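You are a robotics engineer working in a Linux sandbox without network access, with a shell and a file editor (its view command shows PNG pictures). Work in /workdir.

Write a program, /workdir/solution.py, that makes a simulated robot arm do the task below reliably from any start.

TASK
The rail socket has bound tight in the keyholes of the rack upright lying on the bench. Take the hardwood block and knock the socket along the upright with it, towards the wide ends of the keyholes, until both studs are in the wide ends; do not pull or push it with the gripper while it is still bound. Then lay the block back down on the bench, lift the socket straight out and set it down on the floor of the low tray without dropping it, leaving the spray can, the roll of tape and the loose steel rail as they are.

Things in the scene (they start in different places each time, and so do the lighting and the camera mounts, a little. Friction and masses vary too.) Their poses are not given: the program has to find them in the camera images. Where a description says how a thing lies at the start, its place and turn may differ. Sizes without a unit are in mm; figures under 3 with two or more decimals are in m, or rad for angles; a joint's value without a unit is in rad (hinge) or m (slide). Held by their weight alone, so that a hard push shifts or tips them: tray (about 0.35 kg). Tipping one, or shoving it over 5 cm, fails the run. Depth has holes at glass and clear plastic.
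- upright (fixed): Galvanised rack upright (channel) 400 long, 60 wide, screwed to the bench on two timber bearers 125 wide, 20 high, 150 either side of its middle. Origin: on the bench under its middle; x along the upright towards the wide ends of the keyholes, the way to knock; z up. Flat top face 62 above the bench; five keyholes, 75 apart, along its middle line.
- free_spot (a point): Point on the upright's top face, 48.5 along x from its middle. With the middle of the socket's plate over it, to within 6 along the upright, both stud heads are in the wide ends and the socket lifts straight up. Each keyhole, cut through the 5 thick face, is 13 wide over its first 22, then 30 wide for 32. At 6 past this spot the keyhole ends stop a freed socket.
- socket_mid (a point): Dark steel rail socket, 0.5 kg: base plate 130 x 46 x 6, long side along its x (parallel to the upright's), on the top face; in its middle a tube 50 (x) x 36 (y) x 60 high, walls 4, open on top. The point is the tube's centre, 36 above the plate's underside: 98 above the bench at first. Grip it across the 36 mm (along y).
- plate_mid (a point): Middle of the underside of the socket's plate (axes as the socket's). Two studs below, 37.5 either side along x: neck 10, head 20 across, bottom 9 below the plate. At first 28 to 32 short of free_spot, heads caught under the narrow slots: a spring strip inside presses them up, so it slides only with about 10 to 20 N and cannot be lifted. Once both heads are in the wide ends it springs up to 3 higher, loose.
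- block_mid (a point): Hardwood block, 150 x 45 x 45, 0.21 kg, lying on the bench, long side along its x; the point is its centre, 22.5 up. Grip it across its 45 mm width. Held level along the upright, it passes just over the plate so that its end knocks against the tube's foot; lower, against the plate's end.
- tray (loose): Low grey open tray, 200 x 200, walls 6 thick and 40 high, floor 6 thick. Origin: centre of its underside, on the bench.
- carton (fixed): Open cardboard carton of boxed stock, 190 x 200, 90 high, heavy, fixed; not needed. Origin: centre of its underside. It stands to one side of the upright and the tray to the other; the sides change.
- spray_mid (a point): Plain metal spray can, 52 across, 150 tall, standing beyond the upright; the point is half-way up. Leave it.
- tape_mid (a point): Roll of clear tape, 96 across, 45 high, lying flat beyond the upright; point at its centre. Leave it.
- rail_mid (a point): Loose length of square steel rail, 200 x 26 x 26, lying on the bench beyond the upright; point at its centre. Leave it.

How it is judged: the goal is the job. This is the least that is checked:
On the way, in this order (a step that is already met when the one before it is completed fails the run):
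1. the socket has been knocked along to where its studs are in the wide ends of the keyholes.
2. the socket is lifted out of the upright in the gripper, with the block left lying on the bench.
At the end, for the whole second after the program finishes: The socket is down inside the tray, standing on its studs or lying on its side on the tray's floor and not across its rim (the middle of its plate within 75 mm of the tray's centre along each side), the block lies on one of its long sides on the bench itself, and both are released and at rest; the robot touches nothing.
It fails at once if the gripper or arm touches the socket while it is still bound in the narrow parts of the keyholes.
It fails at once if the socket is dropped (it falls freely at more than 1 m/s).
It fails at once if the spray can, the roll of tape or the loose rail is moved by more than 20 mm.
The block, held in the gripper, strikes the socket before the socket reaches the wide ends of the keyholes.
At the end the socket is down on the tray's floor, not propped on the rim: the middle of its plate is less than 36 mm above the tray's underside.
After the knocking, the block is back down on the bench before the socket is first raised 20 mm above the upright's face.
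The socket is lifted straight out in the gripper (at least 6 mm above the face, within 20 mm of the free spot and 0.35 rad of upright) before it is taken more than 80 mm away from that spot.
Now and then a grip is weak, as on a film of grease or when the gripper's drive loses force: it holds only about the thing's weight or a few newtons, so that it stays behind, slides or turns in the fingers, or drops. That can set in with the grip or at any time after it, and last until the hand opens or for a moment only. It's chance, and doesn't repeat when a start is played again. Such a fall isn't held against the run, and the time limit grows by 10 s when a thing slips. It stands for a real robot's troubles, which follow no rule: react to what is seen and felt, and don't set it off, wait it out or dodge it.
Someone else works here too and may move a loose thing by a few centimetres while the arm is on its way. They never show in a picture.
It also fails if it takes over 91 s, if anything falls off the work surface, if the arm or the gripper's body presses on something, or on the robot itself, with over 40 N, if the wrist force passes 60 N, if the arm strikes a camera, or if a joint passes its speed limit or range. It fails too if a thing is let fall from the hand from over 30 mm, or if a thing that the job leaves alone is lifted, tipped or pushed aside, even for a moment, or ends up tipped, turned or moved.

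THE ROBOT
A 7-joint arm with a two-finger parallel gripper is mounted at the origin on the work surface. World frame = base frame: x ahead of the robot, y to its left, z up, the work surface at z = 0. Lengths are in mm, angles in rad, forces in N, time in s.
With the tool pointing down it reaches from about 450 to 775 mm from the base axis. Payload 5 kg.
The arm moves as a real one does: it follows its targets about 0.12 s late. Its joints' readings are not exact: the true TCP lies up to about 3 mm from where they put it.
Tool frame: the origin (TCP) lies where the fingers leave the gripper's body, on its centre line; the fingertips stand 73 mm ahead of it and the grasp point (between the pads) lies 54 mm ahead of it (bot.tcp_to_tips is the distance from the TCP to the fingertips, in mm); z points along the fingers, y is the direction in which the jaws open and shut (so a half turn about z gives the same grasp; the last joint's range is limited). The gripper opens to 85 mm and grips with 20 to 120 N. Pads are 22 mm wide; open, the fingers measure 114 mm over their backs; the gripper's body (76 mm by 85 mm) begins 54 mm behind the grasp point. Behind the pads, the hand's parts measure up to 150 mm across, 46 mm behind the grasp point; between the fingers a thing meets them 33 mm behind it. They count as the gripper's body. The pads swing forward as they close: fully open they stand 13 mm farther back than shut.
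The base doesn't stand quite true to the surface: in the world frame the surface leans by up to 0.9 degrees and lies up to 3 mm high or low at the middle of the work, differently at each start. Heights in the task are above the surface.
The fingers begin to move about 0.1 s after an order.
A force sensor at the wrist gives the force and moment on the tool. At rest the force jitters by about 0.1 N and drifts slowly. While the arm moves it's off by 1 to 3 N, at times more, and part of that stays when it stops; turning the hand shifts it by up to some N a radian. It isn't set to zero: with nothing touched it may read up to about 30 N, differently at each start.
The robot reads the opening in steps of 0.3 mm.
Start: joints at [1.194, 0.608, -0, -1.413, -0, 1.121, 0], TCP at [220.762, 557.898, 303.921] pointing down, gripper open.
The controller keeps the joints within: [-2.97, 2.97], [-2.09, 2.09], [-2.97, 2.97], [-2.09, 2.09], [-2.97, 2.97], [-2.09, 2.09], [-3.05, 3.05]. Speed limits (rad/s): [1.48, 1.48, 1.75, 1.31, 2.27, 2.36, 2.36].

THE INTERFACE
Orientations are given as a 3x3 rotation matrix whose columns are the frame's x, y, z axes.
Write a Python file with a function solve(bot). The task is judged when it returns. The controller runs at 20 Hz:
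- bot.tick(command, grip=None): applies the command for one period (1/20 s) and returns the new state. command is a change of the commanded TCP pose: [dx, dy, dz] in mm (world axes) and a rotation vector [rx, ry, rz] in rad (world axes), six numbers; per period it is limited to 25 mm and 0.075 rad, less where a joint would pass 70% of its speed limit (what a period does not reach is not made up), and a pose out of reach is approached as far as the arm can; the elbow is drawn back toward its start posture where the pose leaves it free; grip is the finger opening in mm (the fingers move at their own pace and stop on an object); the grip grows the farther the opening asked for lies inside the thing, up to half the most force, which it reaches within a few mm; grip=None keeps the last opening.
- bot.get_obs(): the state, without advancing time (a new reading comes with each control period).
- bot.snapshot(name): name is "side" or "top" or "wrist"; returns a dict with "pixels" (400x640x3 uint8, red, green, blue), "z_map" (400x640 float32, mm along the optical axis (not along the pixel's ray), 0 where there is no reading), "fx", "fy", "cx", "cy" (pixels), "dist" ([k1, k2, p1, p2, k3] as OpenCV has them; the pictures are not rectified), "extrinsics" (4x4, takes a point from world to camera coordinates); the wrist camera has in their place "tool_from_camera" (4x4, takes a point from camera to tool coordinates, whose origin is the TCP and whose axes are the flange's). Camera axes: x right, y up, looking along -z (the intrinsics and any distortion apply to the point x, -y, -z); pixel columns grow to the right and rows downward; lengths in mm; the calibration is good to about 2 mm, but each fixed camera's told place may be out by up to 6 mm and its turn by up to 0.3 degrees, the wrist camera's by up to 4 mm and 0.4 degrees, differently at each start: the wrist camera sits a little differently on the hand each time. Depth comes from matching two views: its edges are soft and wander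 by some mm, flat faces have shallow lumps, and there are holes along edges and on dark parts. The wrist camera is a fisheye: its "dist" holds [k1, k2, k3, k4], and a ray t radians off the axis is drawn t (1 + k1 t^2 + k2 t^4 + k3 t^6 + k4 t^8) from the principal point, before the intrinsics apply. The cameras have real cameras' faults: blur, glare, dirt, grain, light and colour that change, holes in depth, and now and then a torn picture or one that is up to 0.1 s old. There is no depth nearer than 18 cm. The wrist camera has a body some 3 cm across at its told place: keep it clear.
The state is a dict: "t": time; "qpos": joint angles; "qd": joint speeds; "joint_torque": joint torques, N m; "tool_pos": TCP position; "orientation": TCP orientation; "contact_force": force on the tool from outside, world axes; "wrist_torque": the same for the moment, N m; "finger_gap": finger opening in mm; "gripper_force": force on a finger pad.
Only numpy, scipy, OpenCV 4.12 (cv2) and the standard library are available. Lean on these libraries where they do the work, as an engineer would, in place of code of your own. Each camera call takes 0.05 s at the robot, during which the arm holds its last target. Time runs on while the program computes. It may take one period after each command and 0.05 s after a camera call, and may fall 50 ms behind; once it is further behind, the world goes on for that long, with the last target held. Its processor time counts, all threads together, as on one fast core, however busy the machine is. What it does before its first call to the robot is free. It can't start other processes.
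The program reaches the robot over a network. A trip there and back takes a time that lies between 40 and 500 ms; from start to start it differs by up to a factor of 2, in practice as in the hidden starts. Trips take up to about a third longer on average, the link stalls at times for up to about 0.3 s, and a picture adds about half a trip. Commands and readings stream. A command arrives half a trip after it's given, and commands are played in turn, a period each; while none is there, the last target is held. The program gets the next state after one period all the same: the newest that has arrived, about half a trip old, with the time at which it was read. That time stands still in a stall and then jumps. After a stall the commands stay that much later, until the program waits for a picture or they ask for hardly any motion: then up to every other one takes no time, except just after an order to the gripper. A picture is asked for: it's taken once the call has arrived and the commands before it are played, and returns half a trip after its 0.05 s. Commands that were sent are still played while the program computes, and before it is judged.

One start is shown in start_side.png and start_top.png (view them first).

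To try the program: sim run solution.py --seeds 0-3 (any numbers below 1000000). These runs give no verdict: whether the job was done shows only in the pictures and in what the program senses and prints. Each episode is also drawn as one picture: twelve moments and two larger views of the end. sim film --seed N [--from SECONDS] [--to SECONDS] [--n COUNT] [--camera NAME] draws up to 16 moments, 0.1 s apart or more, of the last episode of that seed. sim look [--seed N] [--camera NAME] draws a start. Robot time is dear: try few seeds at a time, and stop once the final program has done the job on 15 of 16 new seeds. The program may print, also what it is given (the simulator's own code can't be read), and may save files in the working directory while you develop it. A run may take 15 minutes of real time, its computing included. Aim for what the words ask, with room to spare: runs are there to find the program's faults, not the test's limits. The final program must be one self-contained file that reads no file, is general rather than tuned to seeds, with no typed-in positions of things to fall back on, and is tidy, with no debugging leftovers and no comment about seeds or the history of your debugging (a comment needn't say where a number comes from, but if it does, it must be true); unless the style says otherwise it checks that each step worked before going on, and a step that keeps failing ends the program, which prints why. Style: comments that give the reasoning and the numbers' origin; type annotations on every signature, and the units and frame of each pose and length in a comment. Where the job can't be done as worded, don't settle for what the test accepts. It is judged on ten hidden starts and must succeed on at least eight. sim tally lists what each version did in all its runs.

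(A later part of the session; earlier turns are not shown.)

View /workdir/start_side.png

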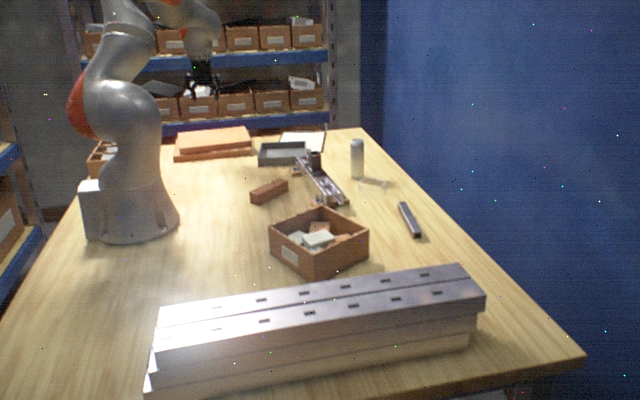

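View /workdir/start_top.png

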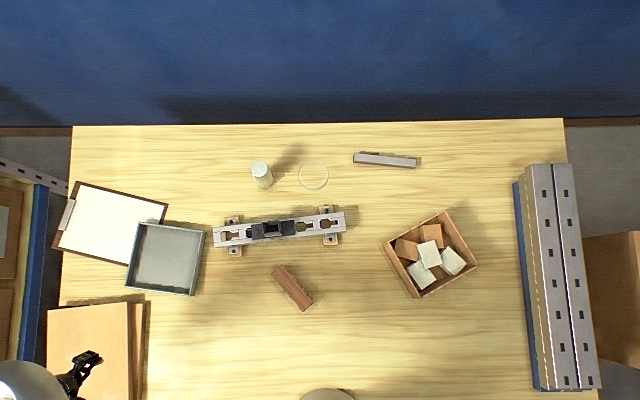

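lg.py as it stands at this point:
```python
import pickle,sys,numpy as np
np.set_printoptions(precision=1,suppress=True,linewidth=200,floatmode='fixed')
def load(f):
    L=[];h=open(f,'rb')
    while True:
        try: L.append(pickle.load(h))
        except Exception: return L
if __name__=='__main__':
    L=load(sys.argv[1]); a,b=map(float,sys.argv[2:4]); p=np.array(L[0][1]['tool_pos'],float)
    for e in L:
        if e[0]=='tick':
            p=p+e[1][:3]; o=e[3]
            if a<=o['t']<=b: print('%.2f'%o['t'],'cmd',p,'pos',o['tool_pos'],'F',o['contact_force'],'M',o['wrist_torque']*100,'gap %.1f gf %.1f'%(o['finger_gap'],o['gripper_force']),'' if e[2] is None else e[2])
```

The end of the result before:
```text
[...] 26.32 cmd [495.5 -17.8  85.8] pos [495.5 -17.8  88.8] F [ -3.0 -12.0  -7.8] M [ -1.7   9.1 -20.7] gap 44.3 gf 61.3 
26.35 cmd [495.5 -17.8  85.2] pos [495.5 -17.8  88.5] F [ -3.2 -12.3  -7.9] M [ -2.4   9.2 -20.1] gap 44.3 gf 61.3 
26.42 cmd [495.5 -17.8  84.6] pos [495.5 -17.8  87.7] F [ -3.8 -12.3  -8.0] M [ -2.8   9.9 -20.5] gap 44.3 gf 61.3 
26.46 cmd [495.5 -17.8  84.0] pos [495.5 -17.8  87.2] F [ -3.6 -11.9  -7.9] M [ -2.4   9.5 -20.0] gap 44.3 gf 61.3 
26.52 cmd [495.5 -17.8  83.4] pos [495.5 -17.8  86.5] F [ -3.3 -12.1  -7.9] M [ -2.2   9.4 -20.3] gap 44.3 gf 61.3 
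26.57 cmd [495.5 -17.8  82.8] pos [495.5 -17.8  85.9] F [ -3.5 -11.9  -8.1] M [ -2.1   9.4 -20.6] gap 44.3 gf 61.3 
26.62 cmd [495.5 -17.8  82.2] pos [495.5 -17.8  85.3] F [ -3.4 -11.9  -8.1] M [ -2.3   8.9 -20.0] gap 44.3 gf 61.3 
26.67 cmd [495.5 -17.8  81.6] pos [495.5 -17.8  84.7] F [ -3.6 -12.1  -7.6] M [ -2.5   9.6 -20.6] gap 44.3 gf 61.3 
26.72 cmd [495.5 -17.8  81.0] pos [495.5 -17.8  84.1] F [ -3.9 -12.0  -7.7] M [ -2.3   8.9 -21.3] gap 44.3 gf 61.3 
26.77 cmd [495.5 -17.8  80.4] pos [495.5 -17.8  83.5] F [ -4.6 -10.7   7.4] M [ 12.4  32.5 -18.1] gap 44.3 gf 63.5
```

```bash
cd /workdir; cat > exp.txt <<'E'

def solve(bot):
    job=Job(bot); arm=job.arm
    job.survey(); job.calibrate(); job.pick(job.block)
    p0=arm.target
    arm.go(pose(z=4)@p0)
    g=arm.state['finger_gap']; print('gap',g)
    print('held',arm.state['gripper_force'])
    for d in (-6,-4,-3,-2,-1.5,-1,-.5,0):
        arm.step(opening=g+d)
        for i in range(9): arm.step()
        print(d,arm.state['t'],arm.state['finger_gap'],arm.state['gripper_force'],arm.force().round(1))
        if arm.state['gripper_force']<14: break
    for z in (1,0.5,0,-.5,-1,-2,-3,-4):
        arm.move(pose(z=z)@p0)
        for i in range(8): arm.step()
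        print(z,arm.state['t'],arm.state['finger_gap'],arm.state['gripper_force'],arm.force().round(1))
    arm.go(pose(z=10)@p0); print(arm.state['t'],arm.force().round(1))
    arm.move(pose(z=-9)@p0,speed=50)
    for i in range(12): arm.step()
    print(arm.state['t'],arm.force().round(1))
    arm.open(71)
E
cat solution.py exp.txt wrap.txt > dev.py; sim run dev.py --seeds 1; f=$(ls -t data/r_*|head -1); python3 lg.py $f 13 28 | cut -c1-6,60-200 | awk 'NR%2==0'
```

```text
seed 1: stopped at 19.65 s: the force at the wrist passed 60 N (19.65 s, 0.29 s of it while the program computed)
  peaks (forces smoothed over 0.04 s; joint_speed as a share of its limit): {'wrist_N': 60.29, 'joint_speed': 0.55}
  printed:
    data/r_14272805.pkl
      0.2 s  survey: matches 0.73 0.74 0.80, 164 points on the tube
      6.7 s  camera error [1.  1.5] mm; upright matches 0.69; socket 30.5 mm short
      9.3 s  block at [495.3 -18.3  22.8], 98 % of 9893 points fit
    gap 44.25000000000001
    held 61.222922801971436
    -6 13.2917 44.25000000000001 61.22683525085449 [ -3.6 -11.9  -7.9]
    -4 13.7833 44.25000000000001 61.22786521911621 [ -3.6 -12.   -8. ]
    -3 14.2833 44.25000000000001 61.23069763183594 [ -3.5 -11.9  -7.9]
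    -2 14.7917 44.25000000000001 61.228487491607666 [ -3.5 -12.1  -8. ]
    -1.5 15.2917 44.25000000000001 61.23201370239258 [ -3.4 -12.1  -7.9]
    -1 15.7833 44.25000000000001 61.22761130332947 [ -3.7 -12.   -8.3]
    -0.5 16.2917 44.25000000000001 61.22855544090271 [ -3.5 -12.   -7.9]
    0 16.7917 44.545 49.25990581512451 [ -3.7 -11.9  -7.9]
    1 17.3833 44.545 49.26076948642731 [ -3.4 -11.8  -8.3]
    0.5 17.9917 44.545 49.25974667072296 [ -3.4 -11.7  -8. ]
    0 18.5917 44.545 50.438180565834045 [ -6.9 -11.4   5. ]
    -0.5 19.1917 44.545 52.24321961402893 [-13.3 -11.5  29.6]
seed 1 drawn, picture: /workdir/pics/film_6_1.png
1 run
13.09 3.5 -11.9  -8.1] M [ -2.0   9.6 -20.6] gap 44.3 gf 61.2 
13.18 3.6 -12.1  -8.0] M [ -2.0   8.9 -20.2] gap 44.3 gf 61.2 
13.29 3.7 -12.0  -7.9] M [ -2.0   9.3 -20.3] gap 44.3 gf 61.2 
13.39 3.6 -12.0  -8.0] M [ -3.5   9.1 -20.1] gap 44.3 gf 61.2 
13.49 3.6 -12.0  -7.9] M [ -2.4   9.4 -21.2] gap 44.3 gf 61.2 
13.60 3.6 -12.0  -7.8] M [ -2.6   9.8 -20.3] gap 44.3 gf 61.2 
13.69 3.6 -12.0  -7.9] M [ -2.0   9.2 -20.6] gap 44.3 gf 61.2 
13.78 3.7 -12.0  -8.0] M [ -2.3   9.1 -20.5] gap 44.3 gf 61.2 
13.89 3.5 -12.0  -8.1] M [ -2.9   9.0 -20.9] gap 44.3 gf 61.2 
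13.99 3.4 -12.0  -7.9] M [ -2.0   9.2 -20.7] gap 44.3 gf 61.2 
14.09 3.7 -12.1  -7.8] M [ -2.4   9.1 -20.0] gap 44.3 gf 61.2 
14.19 3.7 -12.0  -7.8] M [ -2.0   9.9 -20.6] gap 44.3 gf 61.2 
14.28 3.6 -11.9  -7.9] M [ -2.2   9.5 -20.6] gap 44.3 gf 61.2 
14.39 3.5 -12.0  -8.0] M [ -2.4   9.7 -20.6] gap 44.3 gf 61.2 
14.49 3.5 -12.0  -7.7] M [ -2.3   9.6 -20.4] gap 44.3 gf 61.2 
14.59 3.5 -12.0  -7.9] M [ -2.4   9.2 -20.6] gap 44.3 gf 61.2 
14.69 3.6 -12.1  -8.1] M [ -3.1  10.1 -20.0] gap 44.3 gf 61.2 
14.79 3.5 -12.1  -8.0] M [ -2.6   9.3 -20.5] gap 44.3 gf 61.2 
14.89 3.5 -12.0  -8.1] M [ -2.1   9.1 -20.9] gap 44.3 gf 61.2 
14.99 3.6 -11.8  -7.9] M [ -2.6   8.9 -19.8] gap 44.3 gf 61.2 
15.09 3.6 -12.1  -7.9] M [ -2.1   9.4 -20.4] gap 44.3 gf 61.2 
15.18 3.6 -12.0  -8.0] M [ -1.7   9.4 -19.9] gap 44.3 gf 61.2 
15.29 3.5 -12.1  -7.9] M [ -1.6   8.9 -20.7] gap 44.3 gf 61.2 
15.39 3.7 -12.0  -7.9] M [ -2.2   8.8 -20.8] gap 44.3 gf 61.2 
15.49 3.5 -12.0  -8.1] M [ -2.0   9.0 -20.5] gap 44.3 gf 61.2 
15.53 3.6 -12.0  -8.1] M [ -1.8   9.4 -20.8] gap 44.3 gf 61.2 
15.69 3.4 -12.0  -8.0] M [ -1.9   8.5 -20.9] gap 44.3 gf 61.2 
15.78 3.8 -12.1  -8.2] M [ -1.6   9.3 -20.9] gap 44.3 gf 61.2 
15.89 3.7 -12.0  -8.1] M [ -2.5   9.7 -20.4] gap 44.3 gf 61.2 
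15.99 3.5 -12.1  -8.1] M [ -2.0   9.5 -21.5] gap 44.3 gf 61.2 
16.09 3.8 -12.1  -8.0] M [ -2.1   9.0 -20.7] gap 44.3 gf 61.2 
16.19 3.5 -12.1  -7.9] M [ -2.3   8.9 -20.8] gap 44.3 gf 61.2 
16.29 3.6 -12.0  -7.8] M [ -2.5   9.6 -20.2] gap 44.3 gf 61.2 
16.39 3.8 -11.9  -7.9] M [ -2.8   9.2 -21.1] gap 44.3 gf 61.2 
16.49 3.8 -11.9  -7.8] M [ -2.0   9.5 -20.8] gap 44.3 gf 61.2 
16.59 3.7 -12.1  -8.1] M [ -2.6   9.5 -21.3] gap 44.3 gf 52.5 
16.69 3.7 -12.1  -7.7] M [ -2.4   9.5 -20.7] gap 44.5 gf 49.3 
16.79 3.8 -11.9  -7.8] M [ -2.7   9.2 -20.5] gap 44.5 gf 49.3 
16.88 3.7 -12.2  -8.1] M [ -2.8  10.0 -20.5] gap 44.5 gf 49.3 
16.99 3.7 -12.0  -8.0] M [ -2.0   9.6 -20.5] gap 44.5 gf 49.3 
17.08 3.8 -12.2  -7.8] M [ -2.6   9.3 -21.2] gap 44.5 gf 49.3 
17.19 3.6 -11.3  -8.6] M [ -1.8   9.2 -19.4] gap 44.5 gf 49.3 
17.29 3.5 -12.2  -8.1] M [ -2.4   8.9 -19.8] gap 44.5 gf 49.3 
17.38 3.5 -11.8  -8.2] M [ -2.3   9.1 -20.4] gap 44.5 gf 49.3 
17.48 3.5 -11.9  -7.9] M [ -1.9   9.3 -20.7] gap 44.5 gf 49.3 
17.59 3.4 -11.9  -7.8] M [ -2.0   9.3 -19.8] gap 44.5 gf 49.3 
17.69 3.4 -11.7  -8.0] M [ -2.5   9.4 -20.8] gap 44.5 gf 49.3 
17.78 3.4 -11.7  -7.9] M [ -2.0   8.7 -19.8] gap 44.5 gf 49.3 
17.89 3.6 -11.8  -7.6] M [ -2.5   9.3 -20.0] gap 44.5 gf 49.3 
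17.99 3.5 -11.8  -7.9] M [ -2.7   8.9 -19.5] gap 44.5 gf 49.3 
18.09 3.4 -12.0  -7.6] M [ -2.3   8.2 -20.0] gap 44.5 gf 49.3 
18.19 3.5 -11.9  -7.5] M [ -2.2   8.6 -19.8] gap 44.5 gf 49.3 
18.29 3.5 -11.9  -7.9] M [ -3.2   8.8 -19.9] gap 44.5 gf 49.3 
18.39 5.8 -11.6   2.8] M [-11.9  59.7 -21.0] gap 44.5 gf 50.3 
18.49 6.7 -11.4   4.9] M [-13.8  72.0 -20.5] gap 44.5 gf 50.4 
18.59 6.8 -11.4   5.1] M [-13.7  74.3 -21.3] gap 44.5 gf 50.4 
18.69 6.6 -11.5   5.0] M [-13.3  74.8 -21.1] gap 44.5 gf 50.4 
18.79 7.1 -11.5   6.1] M [-13.8  79.0 -20.9] gap 44.5 gf 50.5 
18.89 9.6 -11.4  17.3] M [-13.9 132.2 -22.5] gap 44.5 gf 51.3 
18.99 2.2 -11.2  27.8] M [-13.8 187.8 -22.5] gap 44.5 gf 52.1 
19.09 3.0 -11.4  29.6] M [-13.7 200.0 -22.7] gap 44.5 gf 52.2 
19.19 2.9 -11.4  29.7] M [-16.7 201.7 -22.8] gap 44.5 gf 52.2 
19.29 3.0 -11.7  29.6] M [-21.6 202.6 -22.6] gap 44.5 gf 52.2 
19.39 3.2 -12.0  30.8] M [-26.2 208.6 -23.4] gap 44.5 gf 52.3 
19.49 5.8 -11.9  42.1] M [-26.9 260.9 -23.2] gap 44.5 gf 53.3
```

```bash
cd /workdir; cat > exp.txt <<'E'

def solve(bot):
    job=Job(bot); arm=job.arm
    job.survey(); job.calibrate(); job.pick(job.block)
    p0=arm.target
    arm.go(pose(z=4)@p0)
    g=arm.state['finger_gap']; print('gap',g)
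    print('held',arm.state['gripper_force'])
    for d in np.arange(-0.5,6,.25):
        arm.step(opening=g+d)
        for i in range(7): arm.step()
        print(d,arm.state['t'],arm.state['finger_gap'],arm.state['gripper_force'],arm.force().round(1))
        if arm.state['gripper_force']<14: break
    for z in (1,0.5,0,-.5,-1,-1.5,-2,-3):
        arm.move(pose(z=z)@p0)
        for i in range(8): arm.step()
        print(z,arm.state['t'],arm.state['finger_gap'],arm.state['gripper_force'],arm.force().round(1))
    arm.go(pose(z=8)@p0); print(arm.state['t'],arm.force().round(1))
    arm.move(pose(z=-7)@p0,speed=50)
    for i in range(12): arm.step(); print(arm.state['gripper_force'],arm.force().round(1))
    arm.open(71)
E
cat solution.py exp.txt wrap.txt > dev.py; sim run dev.py --seeds 3
```

```text
seed 3: ran (23.49 s, 0.32 s of it while the program computed)
  peaks (forces smoothed over 0.04 s; joint_speed as a share of its limit): {'wrist_N': 18.27, 'joint_speed': 0.58}; upsets: ['block was moved 25 mm at 7.3 s']
  printed:
    data/r_14302419.pkl
      0.1 s  survey: matches 0.79 0.74 0.78, 123 points on the tube
      6.3 s  camera error [-0.3 -1.2] mm; upright matches 0.74; socket 31.7 mm short
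      8.6 s  block at [ 412.  -148.3   22.6], 98 % of 9537 points fit
      9.5 s  block at [ 412.9 -150.8   22.7], 98 % of 9917 points fit
    gap 44.25000000000001
    held 61.18955612182617
    -0.5 13.3333 44.25000000000001 61.19080424308777 [ 5.8 -2.1 -2. ]
    -0.25 13.725 44.25000000000001 61.19060397148132 [ 5.9 -1.9 -2. ]
    0.0 14.125 44.545 48.83849501609802 [ 6.1 -2.  -2.1]
    0.25 14.525 44.545 32.581504583358765 [ 6.2 -1.9 -2.3]
    0.5 14.925 44.84 16.325210630893707 [ 5.9 -2.1 -2.1]
    0.75 15.3333 45.135 3.252037838101387 [ 6.  -2.1 -2.2]
    1 15.925 45.135 3.2538307830691338 [ 6.4 -2.2 -1.6]
    0.5 16.525 45.135 3.2534226402640343 [ 6.2 -2.3 -1.4]
    0 17.125 45.135 4.233011193573475 [ 4.6 -3.   3.6]
    -0.5 17.7333 45.135 6.13322027027607 [ 2.7 -2.9 13.7]
    -1 18.325 45.135 6.318057551980019 [ 3.3 -3.5 14.9]
    -1.5 18.925 45.135 6.352536007761955 [ 3.8 -3.7 14.3]
    -2 19.5167 45.135 6.385638490319252 [ 4.4 -3.1 14.6]
    -3 20.125 45.135 6.851942539215088 [ 4.2 -4.  15.6]
    20.625 [ 6.2 -2.3 -1.9]
    4.0321315079927444 [ 6.2 -1.7 -1.6]
    6.714758723974228 [ 5.  -2.7 14.7]
    7.028147354722023 [ 5.  -2.5 14.3]
    7.012527287006378 [ 5.  -3.1 14.2]
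    7.009094059467316 [ 5.1 -3.  14.4]
    7.000948190689087 [ 4.8 -3.3 14.7]
    6.989866644144058 [ 4.9 -3.  14.5]
    7.046282663941383 [ 4.7 -3.3 15.2]
    7.259639203548431 [ 4.3 -4.1 16.5]
    7.286221012473106 [ 4.2 -4.1 16.9]
    7.28656679391861 [ 3.9 -4.1 16.9]
    7.286405190825462 [ 4.  -4.1 16.8]
seed 3 drawn, picture: /workdir/pics/film_7_3.png
1 run
```

```bash
cd /workdir; cat > exp.txt <<'E'

def set_down(self,thing,floor):
    arm=self.arm
    rest=at_height(arm.target,floor+self.hang(thing))
    arm.go(pose(z=6)@rest)
    w=round(arm.state['finger_gap']+.6); w=45 if w>40 else 36
    def hold(n=7):
        for i in range(n): arm.step()
    def rep(s): print(s,'t%.1f'%arm.state['t'],'gap%.1f gf%.1f'%(arm.state['finger_gap'],arm.state['gripper_force']),(arm.force()-f0).round(1),'z%.2f'%(arm.tool()-rest)[2,3])
    f0=arm.force(); rep('full')
    for d in np.arange(-.9,.5,.1):
        arm.step(opening=w+d); hold(5); rep('%.2f'%d)
        if arm.state['gripper_force']<13: break
    d+=(arm.state['gripper_force']-6)/65
    arm.step(opening=w+d); hold(); rep('%.3f'%d)
    z=6
    while z>-6:
        z-=.6; arm.step(pose(z=z)@rest); hold(5)
        if (arm.force()-f0)[2]>2: rep('z%.1f'%z)
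        if (arm.force()-f0)[2]>33: break
    thing.pose=rest@self.in_hand
    arm.open(self.opening)
Job.set_down=set_down
E
cat solution.py exp.txt wrap.txt > dev.py; sim run dev.py --seeds 3
```

```text
seed 3: ran (56.13 s, 0.7 s of it while the program computed)
  peaks (forces smoothed over 0.04 s; joint_speed as a share of its limit): {'wrist_N': 20.85, 'joint_speed': 0.6}; upsets: ['block was moved 25 mm at 7.3 s']
  printed:
    data/r_14400655.pkl
      0.1 s  survey: matches 0.79 0.74 0.78, 123 points on the tube
      6.3 s  camera error [-0.1 -1.2] mm; upright matches 0.74; socket 31.5 mm short
      8.6 s  block at [ 411.9 -148.8   22.6], 98 % of 9535 points fit
      9.6 s  block at [ 413.2 -150.5   22.6], 97 % of 9868 points fit
     15.9 s  knock to 21.0 mm short, 5 N
     17.0 s  knock to 10.5 mm short, 5 N
     18.1 s  knock to 0.0 mm short, 3 N
    full t21.3 gap44.3 gf61.7 [0. 0. 0.] z6.48
    -0.90 t21.6 gap44.3 gf59.2 [ 0.2 -0.   0.7] z5.97
    -0.80 t21.9 gap44.3 gf52.4 [ 0.3 -0.   0.6] z5.97
    -0.70 t22.2 gap44.5 gf46.0 [ 0.1 -0.1  0.7] z5.97
    -0.60 t22.5 gap44.5 gf39.7 [ 0.1 -0.   0.5] z5.97
    -0.50 t22.8 gap44.5 gf33.5 [ 0.  -0.1  0.4] z5.97
    -0.40 t23.1 gap44.8 gf27.5 [0.  0.1 0.5] z5.97
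    -0.30 t23.4 gap44.8 gf21.8 [ 0.2 -0.1  0.5] z5.96
    -0.20 t23.7 gap44.8 gf16.4 [0.1 0.  0.7] z5.97
    -0.10 t24.0 gap44.8 gf11.6 [ 0.1 -0.1  0.7] z5.97
    -0.014 t24.4 gap45.1 gf8.0 [ 0.2 -0.   0.6] z5.97
    z0.0 t27.4 gap45.1 gf7.3 [-0.6  1.5  7.2] z0.14
    z-0.6 t27.7 gap45.1 gf7.3 [-1.8  2.4 16.4] z-0.32
    z-1.2 t28.0 gap45.1 gf7.3 [-1.   0.7 15.9] z-0.90
    z-1.8 t28.3 gap45.1 gf7.4 [-0.5  1.2 16.4] z-1.48
    z-2.4 t28.6 gap45.1 gf7.5 [-0.2  0.5 16.5] z-2.07
    z-3.0 t28.9 gap45.1 gf7.6 [-0.2  0.5 16.6] z-2.66
    z-3.6 t29.2 gap45.1 gf7.8 [-0.3  0.4 16.7] z-3.26
    z-4.2 t29.5 gap45.1 gf7.9 [-0.2  0.5 17.1] z-3.86
    z-4.8 t29.8 gap45.1 gf7.9 [ 0.5  1.2 17.2] z-4.47
    z-5.4 t30.1 gap45.1 gf7.9 [ 0.4  1.1 17.4] z-5.05
    z-6.0 t30.4 gap45.1 gf7.9 [ 0.1 -0.  17.2] z-5.63
    z-6.6 t30.7 gap45.1 gf7.8 [ 0.2  0.4 17.1] z-6.27
     33.1 s  block at [ 412.2 -150.5   22.6], 98 % of 9889 points fit
     35.2 s  socket -1.0 mm short of the free spot, 2.9 mm above the face
     41.4 s  tray matches 0.48, 1 mm from its last place
    full t42.8 gap35.4 gf63.5 [0. 0. 0.] z6.02
    -0.90 t43.1 gap35.4 gf59.8 [-0.4  0.1  0.3] z5.71
    -0.80 t43.4 gap35.4 gf52.0 [-0.5  0.1 -0.1] z5.71
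    -0.70 t43.7 gap35.4 gf45.5 [-0.4  0.1  0. ] z5.72
    -0.60 t44.0 gap35.7 gf39.0 [-0.3  0.1  0.1] z5.71
    -0.50 t44.3 gap35.7 gf32.5 [-0.4  0.1  0.2] z5.72
    -0.40 t44.6 gap35.7 gf26.1 [-0.4  0.1  0.3] z5.71
    -0.30 t44.9 gap35.7 gf19.9 [-0.3  0.1  0.1] z5.71
    -0.20 t45.2 gap36.0 gf14.0 [-0.3 -0.   0.1] z5.71
    -0.10 t45.5 gap36.0 gf8.7 [-0.6  0.1  0.1] z5.71
    -0.058 t45.9 gap36.0 gf6.7 [-0.4  0.2  0.1] z5.72
    z0.6 t48.6 gap36.0 gf7.0 [-1.1 -0.4  5.5] z0.57
    z0.0 t48.9 gap36.0 gf7.9 [-3.4 -2.2 17.1] z0.44
    z-0.6 t49.2 gap36.0 gf6.6 [-3.1 -1.5 18.2] z0.03
    z-1.2 t49.5 gap36.0 gf6.8 [-3.3 -1.1 18.8] z-0.56
    z-1.8 t49.8 gap36.0 gf6.9 [-3.4 -0.9 19.2] z-1.14
    z-2.4 t50.1 gap36.0 gf7.1 [-4.  -0.9 19.6] z-1.72
    z-3.0 t50.4 gap36.0 gf7.2 [-3.8 -0.6 20. ] z-2.31
    z-3.6 t50.7 gap36.0 gf7.3 [-3.9 -0.5 19.8] z-2.90
    z-4.2 t51.0 gap36.0 gf7.3 [-3.9 -0.2 20. ] z-3.50
    z-4.8 t51.3 gap36.0 gf7.3 [-3.8 -0.2 19.7] z-4.08
    z-5.4 t51.6 gap36.0 gf7.2 [-3.9  0.  19.5] z-4.70
    z-6.0 t51.9 gap36.0 gf7.2 [-4.1 -0.2 19.8] z-5.29
    z-6.6 t52.2 gap36.0 gf7.2 [-4.  -0.2 19.7] z-5.89
     54.5 s  socket at [537.9 476.8  15.7], 96 % of 6710 points fit
     54.5 s  done: the socket is in the tray and the block on the bench
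seed 3 drawn, picture: /workdir/pics/film_8_3.png
1 run
```

View /workdir/pics/film_8_3.png

```bash
cd /workdir; cat > sn.py <<'E'
import sys,numpy as np,cv2
from lg import load
L=load(sys.argv[1]); S=[e[2] for e in L if e[0]=='snap']; idx=[int(a) for a in sys.argv[2:]] or range(len(S)); ims=[]
print(len(S))
for i in idx:
    s=S[i]; z=s['z_map']; m=np.median(z[z>0])
    c=cv2.applyColorMap(np.clip((z-m+150)/250*255,0,255).astype(np.uint8),cv2.COLORMAP_TURBO); c[z==0]=0
    ims.append(cv2.resize(np.hstack([s['pixels'][...,::-1],c]),None,fx=.65,fy=.65,interpolation=cv2.INTER_AREA))
if len(ims)%2: ims.append(ims[0]*0)
cv2.imwrite('m.png',np.vstack([np.hstack(ims[i:i+2]) for i in range(0,len(ims),2)]))
E
f=$(ls -t data/r_*|head -1); python3 sn.py $f; python3 lg.py $f 36.5 39.5 | cut -c1-200
```

View /workdir/m.png

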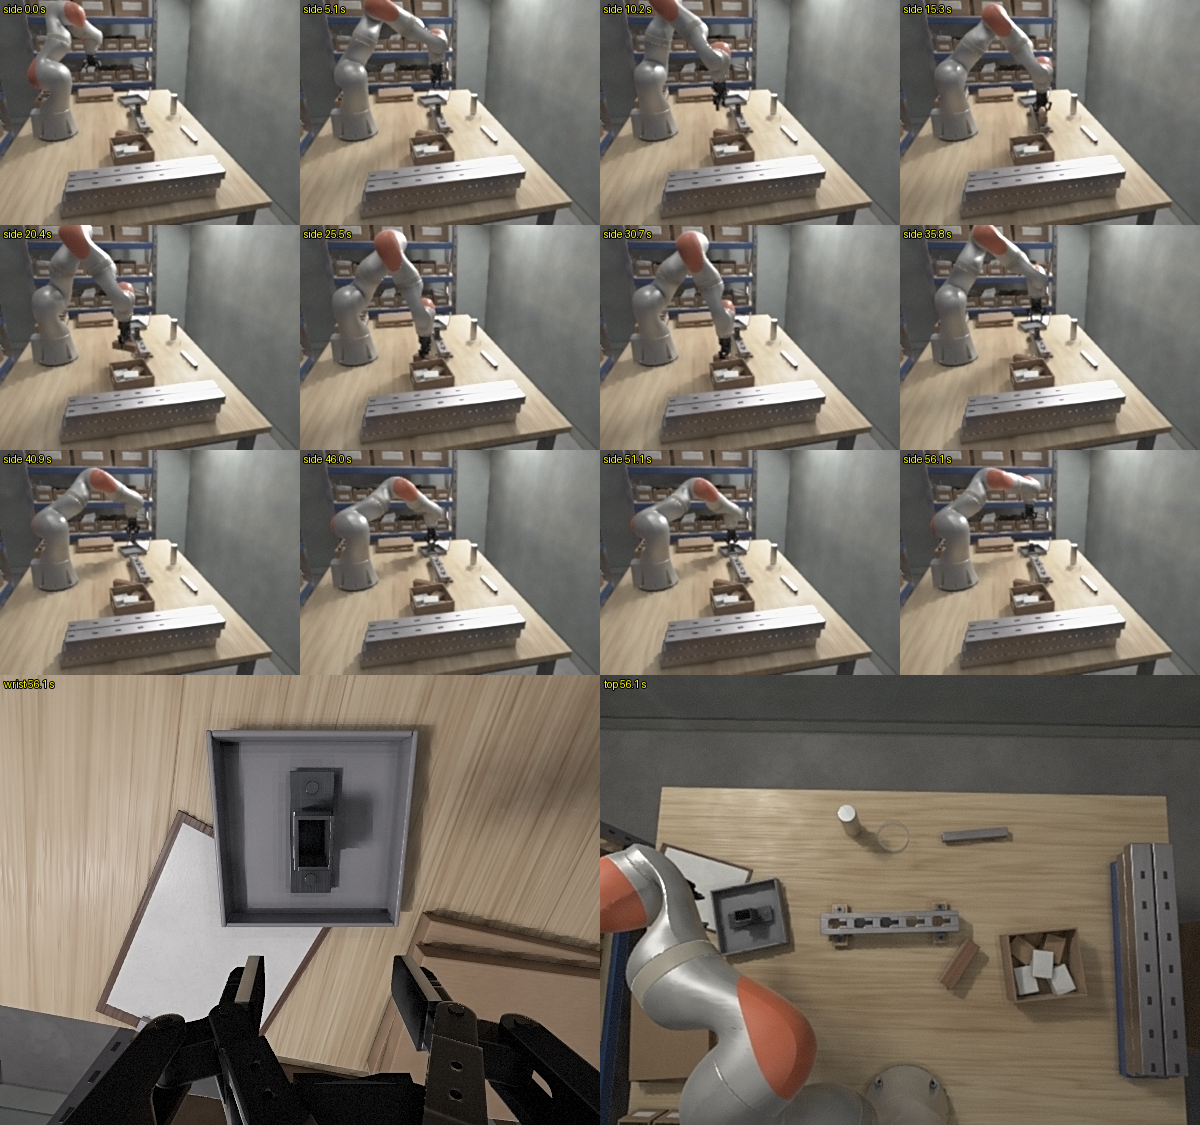

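```text
9
36.50 cmd [523.4 105.1 194.4] pos [523.2 105.0 211.4] F [ 4.4 -3.3  1.4] M [-4.2 -4.2  3.8] gap 59.9 gf 0.0 
36.56 cmd [523.4 105.1 190.5] pos [523.2 105.0 207.3] F [ 4.9 -1.8  0.5] M [-3.7 -4.9  4.1] gap 59.9 gf 0.0 
36.61 cmd [523.5 105.1 186.5] pos [523.3 105.0 203.5] F [ 4.0 -2.1  1.2] M [-3.8 -4.8  4.7] gap 59.9 gf 0.0 
36.66 cmd [523.6 105.1 182.6] pos [523.3 105.0 199.7] F [ 4.0 -1.5  0.7] M [-4.2 -4.4  4.7] gap 59.9 gf 0.0 
36.71 cmd [523.6 105.1 178.7] pos [523.4 105.1 195.8] F [ 4.6 -2.1  0.5] M [-3.4 -3.9  4.8] gap 59.9 gf 0.0 
36.76 cmd [523.7 105.1 174.8] pos [523.5 105.1 191.9] F [ 4.5 -2.4  0.6] M [-4.7 -4.2  4.7] gap 59.9 gf 0.0 
36.80 cmd [523.8 105.2 171.5] pos [523.5 105.1 188.6] F [ 4.5 -1.9  0.6] M [-3.5 -4.3  4.2] gap 59.9 gf 0.0 
36.86 cmd [523.8 105.2 168.9] pos [523.6 105.1 184.0] F [ 4.1 -2.0  0.4] M [-3.9 -4.5  4.6] gap 59.9 gf 0.0 
36.91 cmd [523.8 105.2 166.9] pos [523.6 105.1 180.1] F [ 4.5 -2.4  1.0] M [-4.7 -4.1  3.4] gap 59.9 gf 0.0 
36.96 cmd [523.9 105.2 165.6] pos [523.7 105.1 176.3] F [ 5.4 -2.4  0.3] M [-3.9 -5.1  4.6] gap 59.9 gf 0.0 
37.01 cmd [523.9 105.2 164.9] pos [523.7 105.1 173.0] F [ 4.4 -3.1  0.5] M [-4.0 -4.4  4.4] gap 59.9 gf 0.0 
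37.06 cmd [523.9 105.2 164.9] pos [523.8 105.1 170.2] F [ 5.5 -2.7 -0.3] M [-4.0 -5.3  3.9] gap 59.9 gf 0.0 
37.12 cmd [523.9 105.2 164.9] pos [523.8 105.2 167.7] F [ 5.9 -2.4 -0.5] M [-3.9 -5.1  4.4] gap 59.9 gf 0.0 
37.16 cmd [523.9 105.2 164.9] pos [523.8 105.2 166.5] F [ 5.3 -2.4 -0.4] M [-4.9 -5.2  4.0] gap 59.9 gf 0.0 
37.22 cmd [523.9 105.2 164.9] pos [523.8 105.2 165.5] F [ 4.9 -2.1  0.1] M [-4.0 -4.1  4.4] gap 59.9 gf 0.0 
37.26 cmd [523.9 105.2 164.9] pos [523.8 105.2 165.2] F [ 5.1 -2.1  0.3] M [-4.5 -4.1  4.6] gap 59.9 gf 0.0 24.0
37.31 cmd [523.9 105.2 164.9] pos [523.8 105.2 165.0] F [ 5.0 -2.1  0.7] M [-4.1 -5.0  4.3] gap 59.9 gf 0.0 
37.36 cmd [523.9 105.2 164.9] pos [523.9 105.2 165.0] F [ 5.2 -2.4  0.8] M [-4.1 -4.4  4.6] gap 59.9 gf 0.0 
37.40 cmd [523.9 105.2 164.9] pos [523.9 105.2 165.0] F [ 4.9 -2.3  0.7] M [-3.9 -4.2  4.5] gap 59.9 gf 0.0 
37.46 cmd [523.9 105.2 164.9] pos [523.9 105.2 164.9] F [ 4.9 -2.3  0.7] M [-3.6 -4.7  4.0] gap 56.3 gf 0.0 
37.51 cmd [523.9 105.2 164.9] pos [523.9 105.2 164.9] F [ 4.9 -2.3  0.6] M [-4.4 -4.2  4.6] gap 49.3 gf 0.0 
37.56 cmd [523.9 105.2 164.9] pos [523.9 105.2 164.9] F [ 5.0 -2.3  0.7] M [-3.9 -4.4  4.5] gap 41.9 gf 0.0 
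37.61 cmd [523.9 105.2 164.9] pos [523.8 105.2 164.9] F [ 6.1 -2.7  7.2] M [-15.7  -5.4   4.5] gap 35.4 gf 64.9 
37.66 cmd [523.9 105.2 164.9] pos [523.9 105.2 165.1] F [ 3.0 -3.0  8.1] M [-15.4  36.1   6.4] gap 35.4 gf 64.9 
37.70 cmd [523.9 105.2 164.9] pos [523.9 105.2 165.1] F [ 3.1 -2.9  7.9] M [-16.0  37.5   5.6] gap 35.4 gf 64.9 
37.76 cmd [523.9 105.2 164.9] pos [523.9 105.2 165.1] F [ 3.1 -2.8  7.9] M [-16.6  37.2   5.1] gap 35.4 gf 64.9 
37.80 cmd [523.9 105.2 165.3] pos [523.9 105.2 165.1] F [ 2.8 -2.8  8.1] M [-16.1  37.5   5.6] gap 35.4 gf 64.9 
37.86 cmd [523.8 105.2 166.1] pos [523.9 105.2 165.1] F [ 2.9 -3.1  7.8] M [-15.9  37.7   5.2] gap 35.4 gf 64.9 
37.91 cmd [523.8 105.2 167.3] pos [523.9 105.2 165.1] F [ 2.9 -2.8  7.9] M [-16.3  37.5   5.5] gap 35.4 gf 64.9 
37.96 cmd [523.8 105.2 168.4] pos [523.9 105.2 165.2] F [ 3.4 -3.2  4.9] M [-22.0  34.6   5.9] gap 35.4 gf 64.7 
38.01 cmd [523.8 105.2 169.6] pos [523.8 105.1 165.3] F [ 4.9 -2.5 -5.4] M [-6.8 -3.5  4.7] gap 35.4 gf 63.6 
38.06 cmd [523.8 105.2 170.8] pos [523.7 105.1 165.8] F [ 4.8 -2.3 -5.3] M [-4.4 -3.5  4.2] gap 35.4 gf 63.6 
38.12 cmd [523.8 105.1 171.9] pos [523.7 105.1 166.8] F [ 5.0 -2.0 -6.1] M [-3.9 -4.0  4.3] gap 35.4 gf 63.6 
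38.17 cmd [523.7 105.1 173.1] pos [523.7 105.1 167.9] F [ 4.9 -2.7 -5.5] M [-4.1 -5.0  4.4] gap 35.4 gf 63.6 
38.20 cmd [523.7 105.1 174.3] pos [523.7 105.1 168.7] F [ 5.1 -2.7 -4.9] M [-3.9 -4.7  3.8] gap 35.4 gf 63.6 
38.27 cmd [523.7 105.1 175.4] pos [523.6 105.1 170.2] F [ 4.8 -2.7 -5.1] M [-3.8 -4.1  4.6] gap 35.4 gf 63.6 
38.31 cmd [523.7 105.1 176.6] pos [523.6 105.1 171.2] F [ 4.8 -1.9 -5.2] M [-3.9 -4.1  4.4] gap 35.4 gf 63.6 
38.36 cmd [523.7 105.1 177.8] pos [523.6 105.1 172.3] F [ 4.5 -2.2 -5.3] M [-3.4 -4.4  4.5] gap 35.4 gf 63.6 
38.42 cmd [523.6 105.1 178.5] pos [523.6 105.1 173.7] F [ 4.9 -1.8 -5.4] M [-3.7 -5.3  4.4] gap 35.4 gf 63.6 
38.46 cmd [523.6 105.1 178.9] pos [523.6 105.1 174.7] F [ 4.7 -2.1 -5.1] M [-4.7 -4.0  4.3] gap 35.4 gf 63.6 
38.50 cmd [523.6 105.1 178.9] pos [523.5 105.1 175.6] F [ 5.0 -2.5 -4.9] M [-4.8 -4.3  4.5] gap 35.4 gf 63.6 
38.56 cmd [523.6 105.1 178.9] pos [523.5 105.1 176.9] F [ 5.4 -2.9 -4.6] M [-3.3 -4.2  3.9] gap 35.4 gf 63.6 
38.60 cmd [523.6 105.1 178.9] pos [523.5 105.1 177.6] F [ 5.1 -2.4 -4.9] M [-3.5 -4.1  4.9] gap 35.4 gf 63.6 
38.66 cmd [523.6 105.1 178.9] pos [523.5 105.1 178.3] F [ 5.2 -2.5 -4.8] M [-3.7 -5.3  4.1] gap 35.4 gf 63.6 
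38.71 cmd [523.6 105.1 180.6] pos [523.5 105.1 178.6] F [ 5.2 -2.4 -5.2] M [-3.5 -4.7  4.4] gap 35.4 gf 63.6 
38.76 cmd [523.6 105.1 183.9] pos [523.5 105.1 178.7] F [ 5.2 -2.3 -5.2] M [-3.3 -4.8  4.6] gap 35.4 gf 63.6 
38.81 cmd [523.5 105.1 189.0] pos [523.5 105.1 178.7] F [ 5.3 -2.4 -5.4] M [-3.1 -6.1  4.5] gap 35.4 gf 63.6 
38.86 cmd [523.4 105.1 194.0] pos [523.5 105.1 179.1] F [ 5.1 -2.5 -6.2] M [-3.6 -5.3  4.1] gap 35.4 gf 63.6 
38.91 cmd [523.3 105.0 199.0] pos [523.4 105.1 180.4] F [ 3.9 -2.5 -6.4] M [-2.8 -4.3  4.1] gap 35.4 gf 63.6 
38.96 cmd [523.2 105.0 204.0] pos [523.3 105.1 183.0] F [ 4.1 -1.7 -6.2] M [-2.8 -4.1  4.2] gap 35.4 gf 63.6 
39.01 cmd [523.2 105.0 207.4] pos [523.3 105.0 186.9] F [ 4.2 -3.1 -5.7] M [-4.2 -4.1  4.2] gap 35.4 gf 63.6 
39.05 cmd [523.1 105.0 209.0] pos [523.3 105.0 190.7] F [ 5.2 -2.4 -5.3] M [-3.5 -5.0  4.0] gap 35.4 gf 63.6 
39.11 cmd [523.2 107.0 209.0] pos [523.2 105.0 196.3] F [ 5.2 -2.0 -4.6] M [-3.4 -3.5  4.3] gap 35.4 gf 63.6 
39.17 cmd [523.5 111.1 209.1] pos [523.2 105.0 201.6] F [ 4.9 -3.6 -3.7] M [-3.9 -3.7  3.9] gap 35.4 gf 63.6 
39.21 cmd [523.8 117.3 209.1] pos [523.2 105.0 204.6] F [ 5.0 -2.3 -3.3] M [-4.9 -3.6  4.1] gap 35.4 gf 63.5 
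39.25 cmd [524.3 125.5 209.1] pos [523.2 105.3 206.7] F [ 5.6 -2.9 -3.5] M [-12.3  -4.7   3.6] gap 35.4 gf 63.6 
39.30 cmd [524.8 135.7 209.2] pos [523.2 106.6 208.0] F [ 5.1 -3.6 -4.7] M [-18.7  -3.8   4.9] gap 35.4 gf 63.6 
39.36 cmd [525.5 148.0 209.2] pos [523.4 110.2 208.6] F [ 4.9 -3.9 -5.0] M [-21.2  -2.8   4.2] gap 35.4 gf 63.6 
39.41 cmd [526.1 160.3 209.3] pos [523.7 115.3 208.8] F [ 4.5 -4.5 -4.6] M [-22.2  -3.2   4.5] gap 35.4 gf 63.6 
39.46 cmd [526.8 172.6 209.4] pos [524.1 122.4 208.9] F [ 4.8 -4.0 -5.2] M [-21.4  -2.9   3.8] gap 35.4 gf 63.6 
39.50 cmd [527.5 184.8 209.4] pos [524.5 129.9 209.0] F [ 5.1 -3.1 -6.1] M [-21.6  -3.5   3.7] gap 35.4 gf 63.6
```

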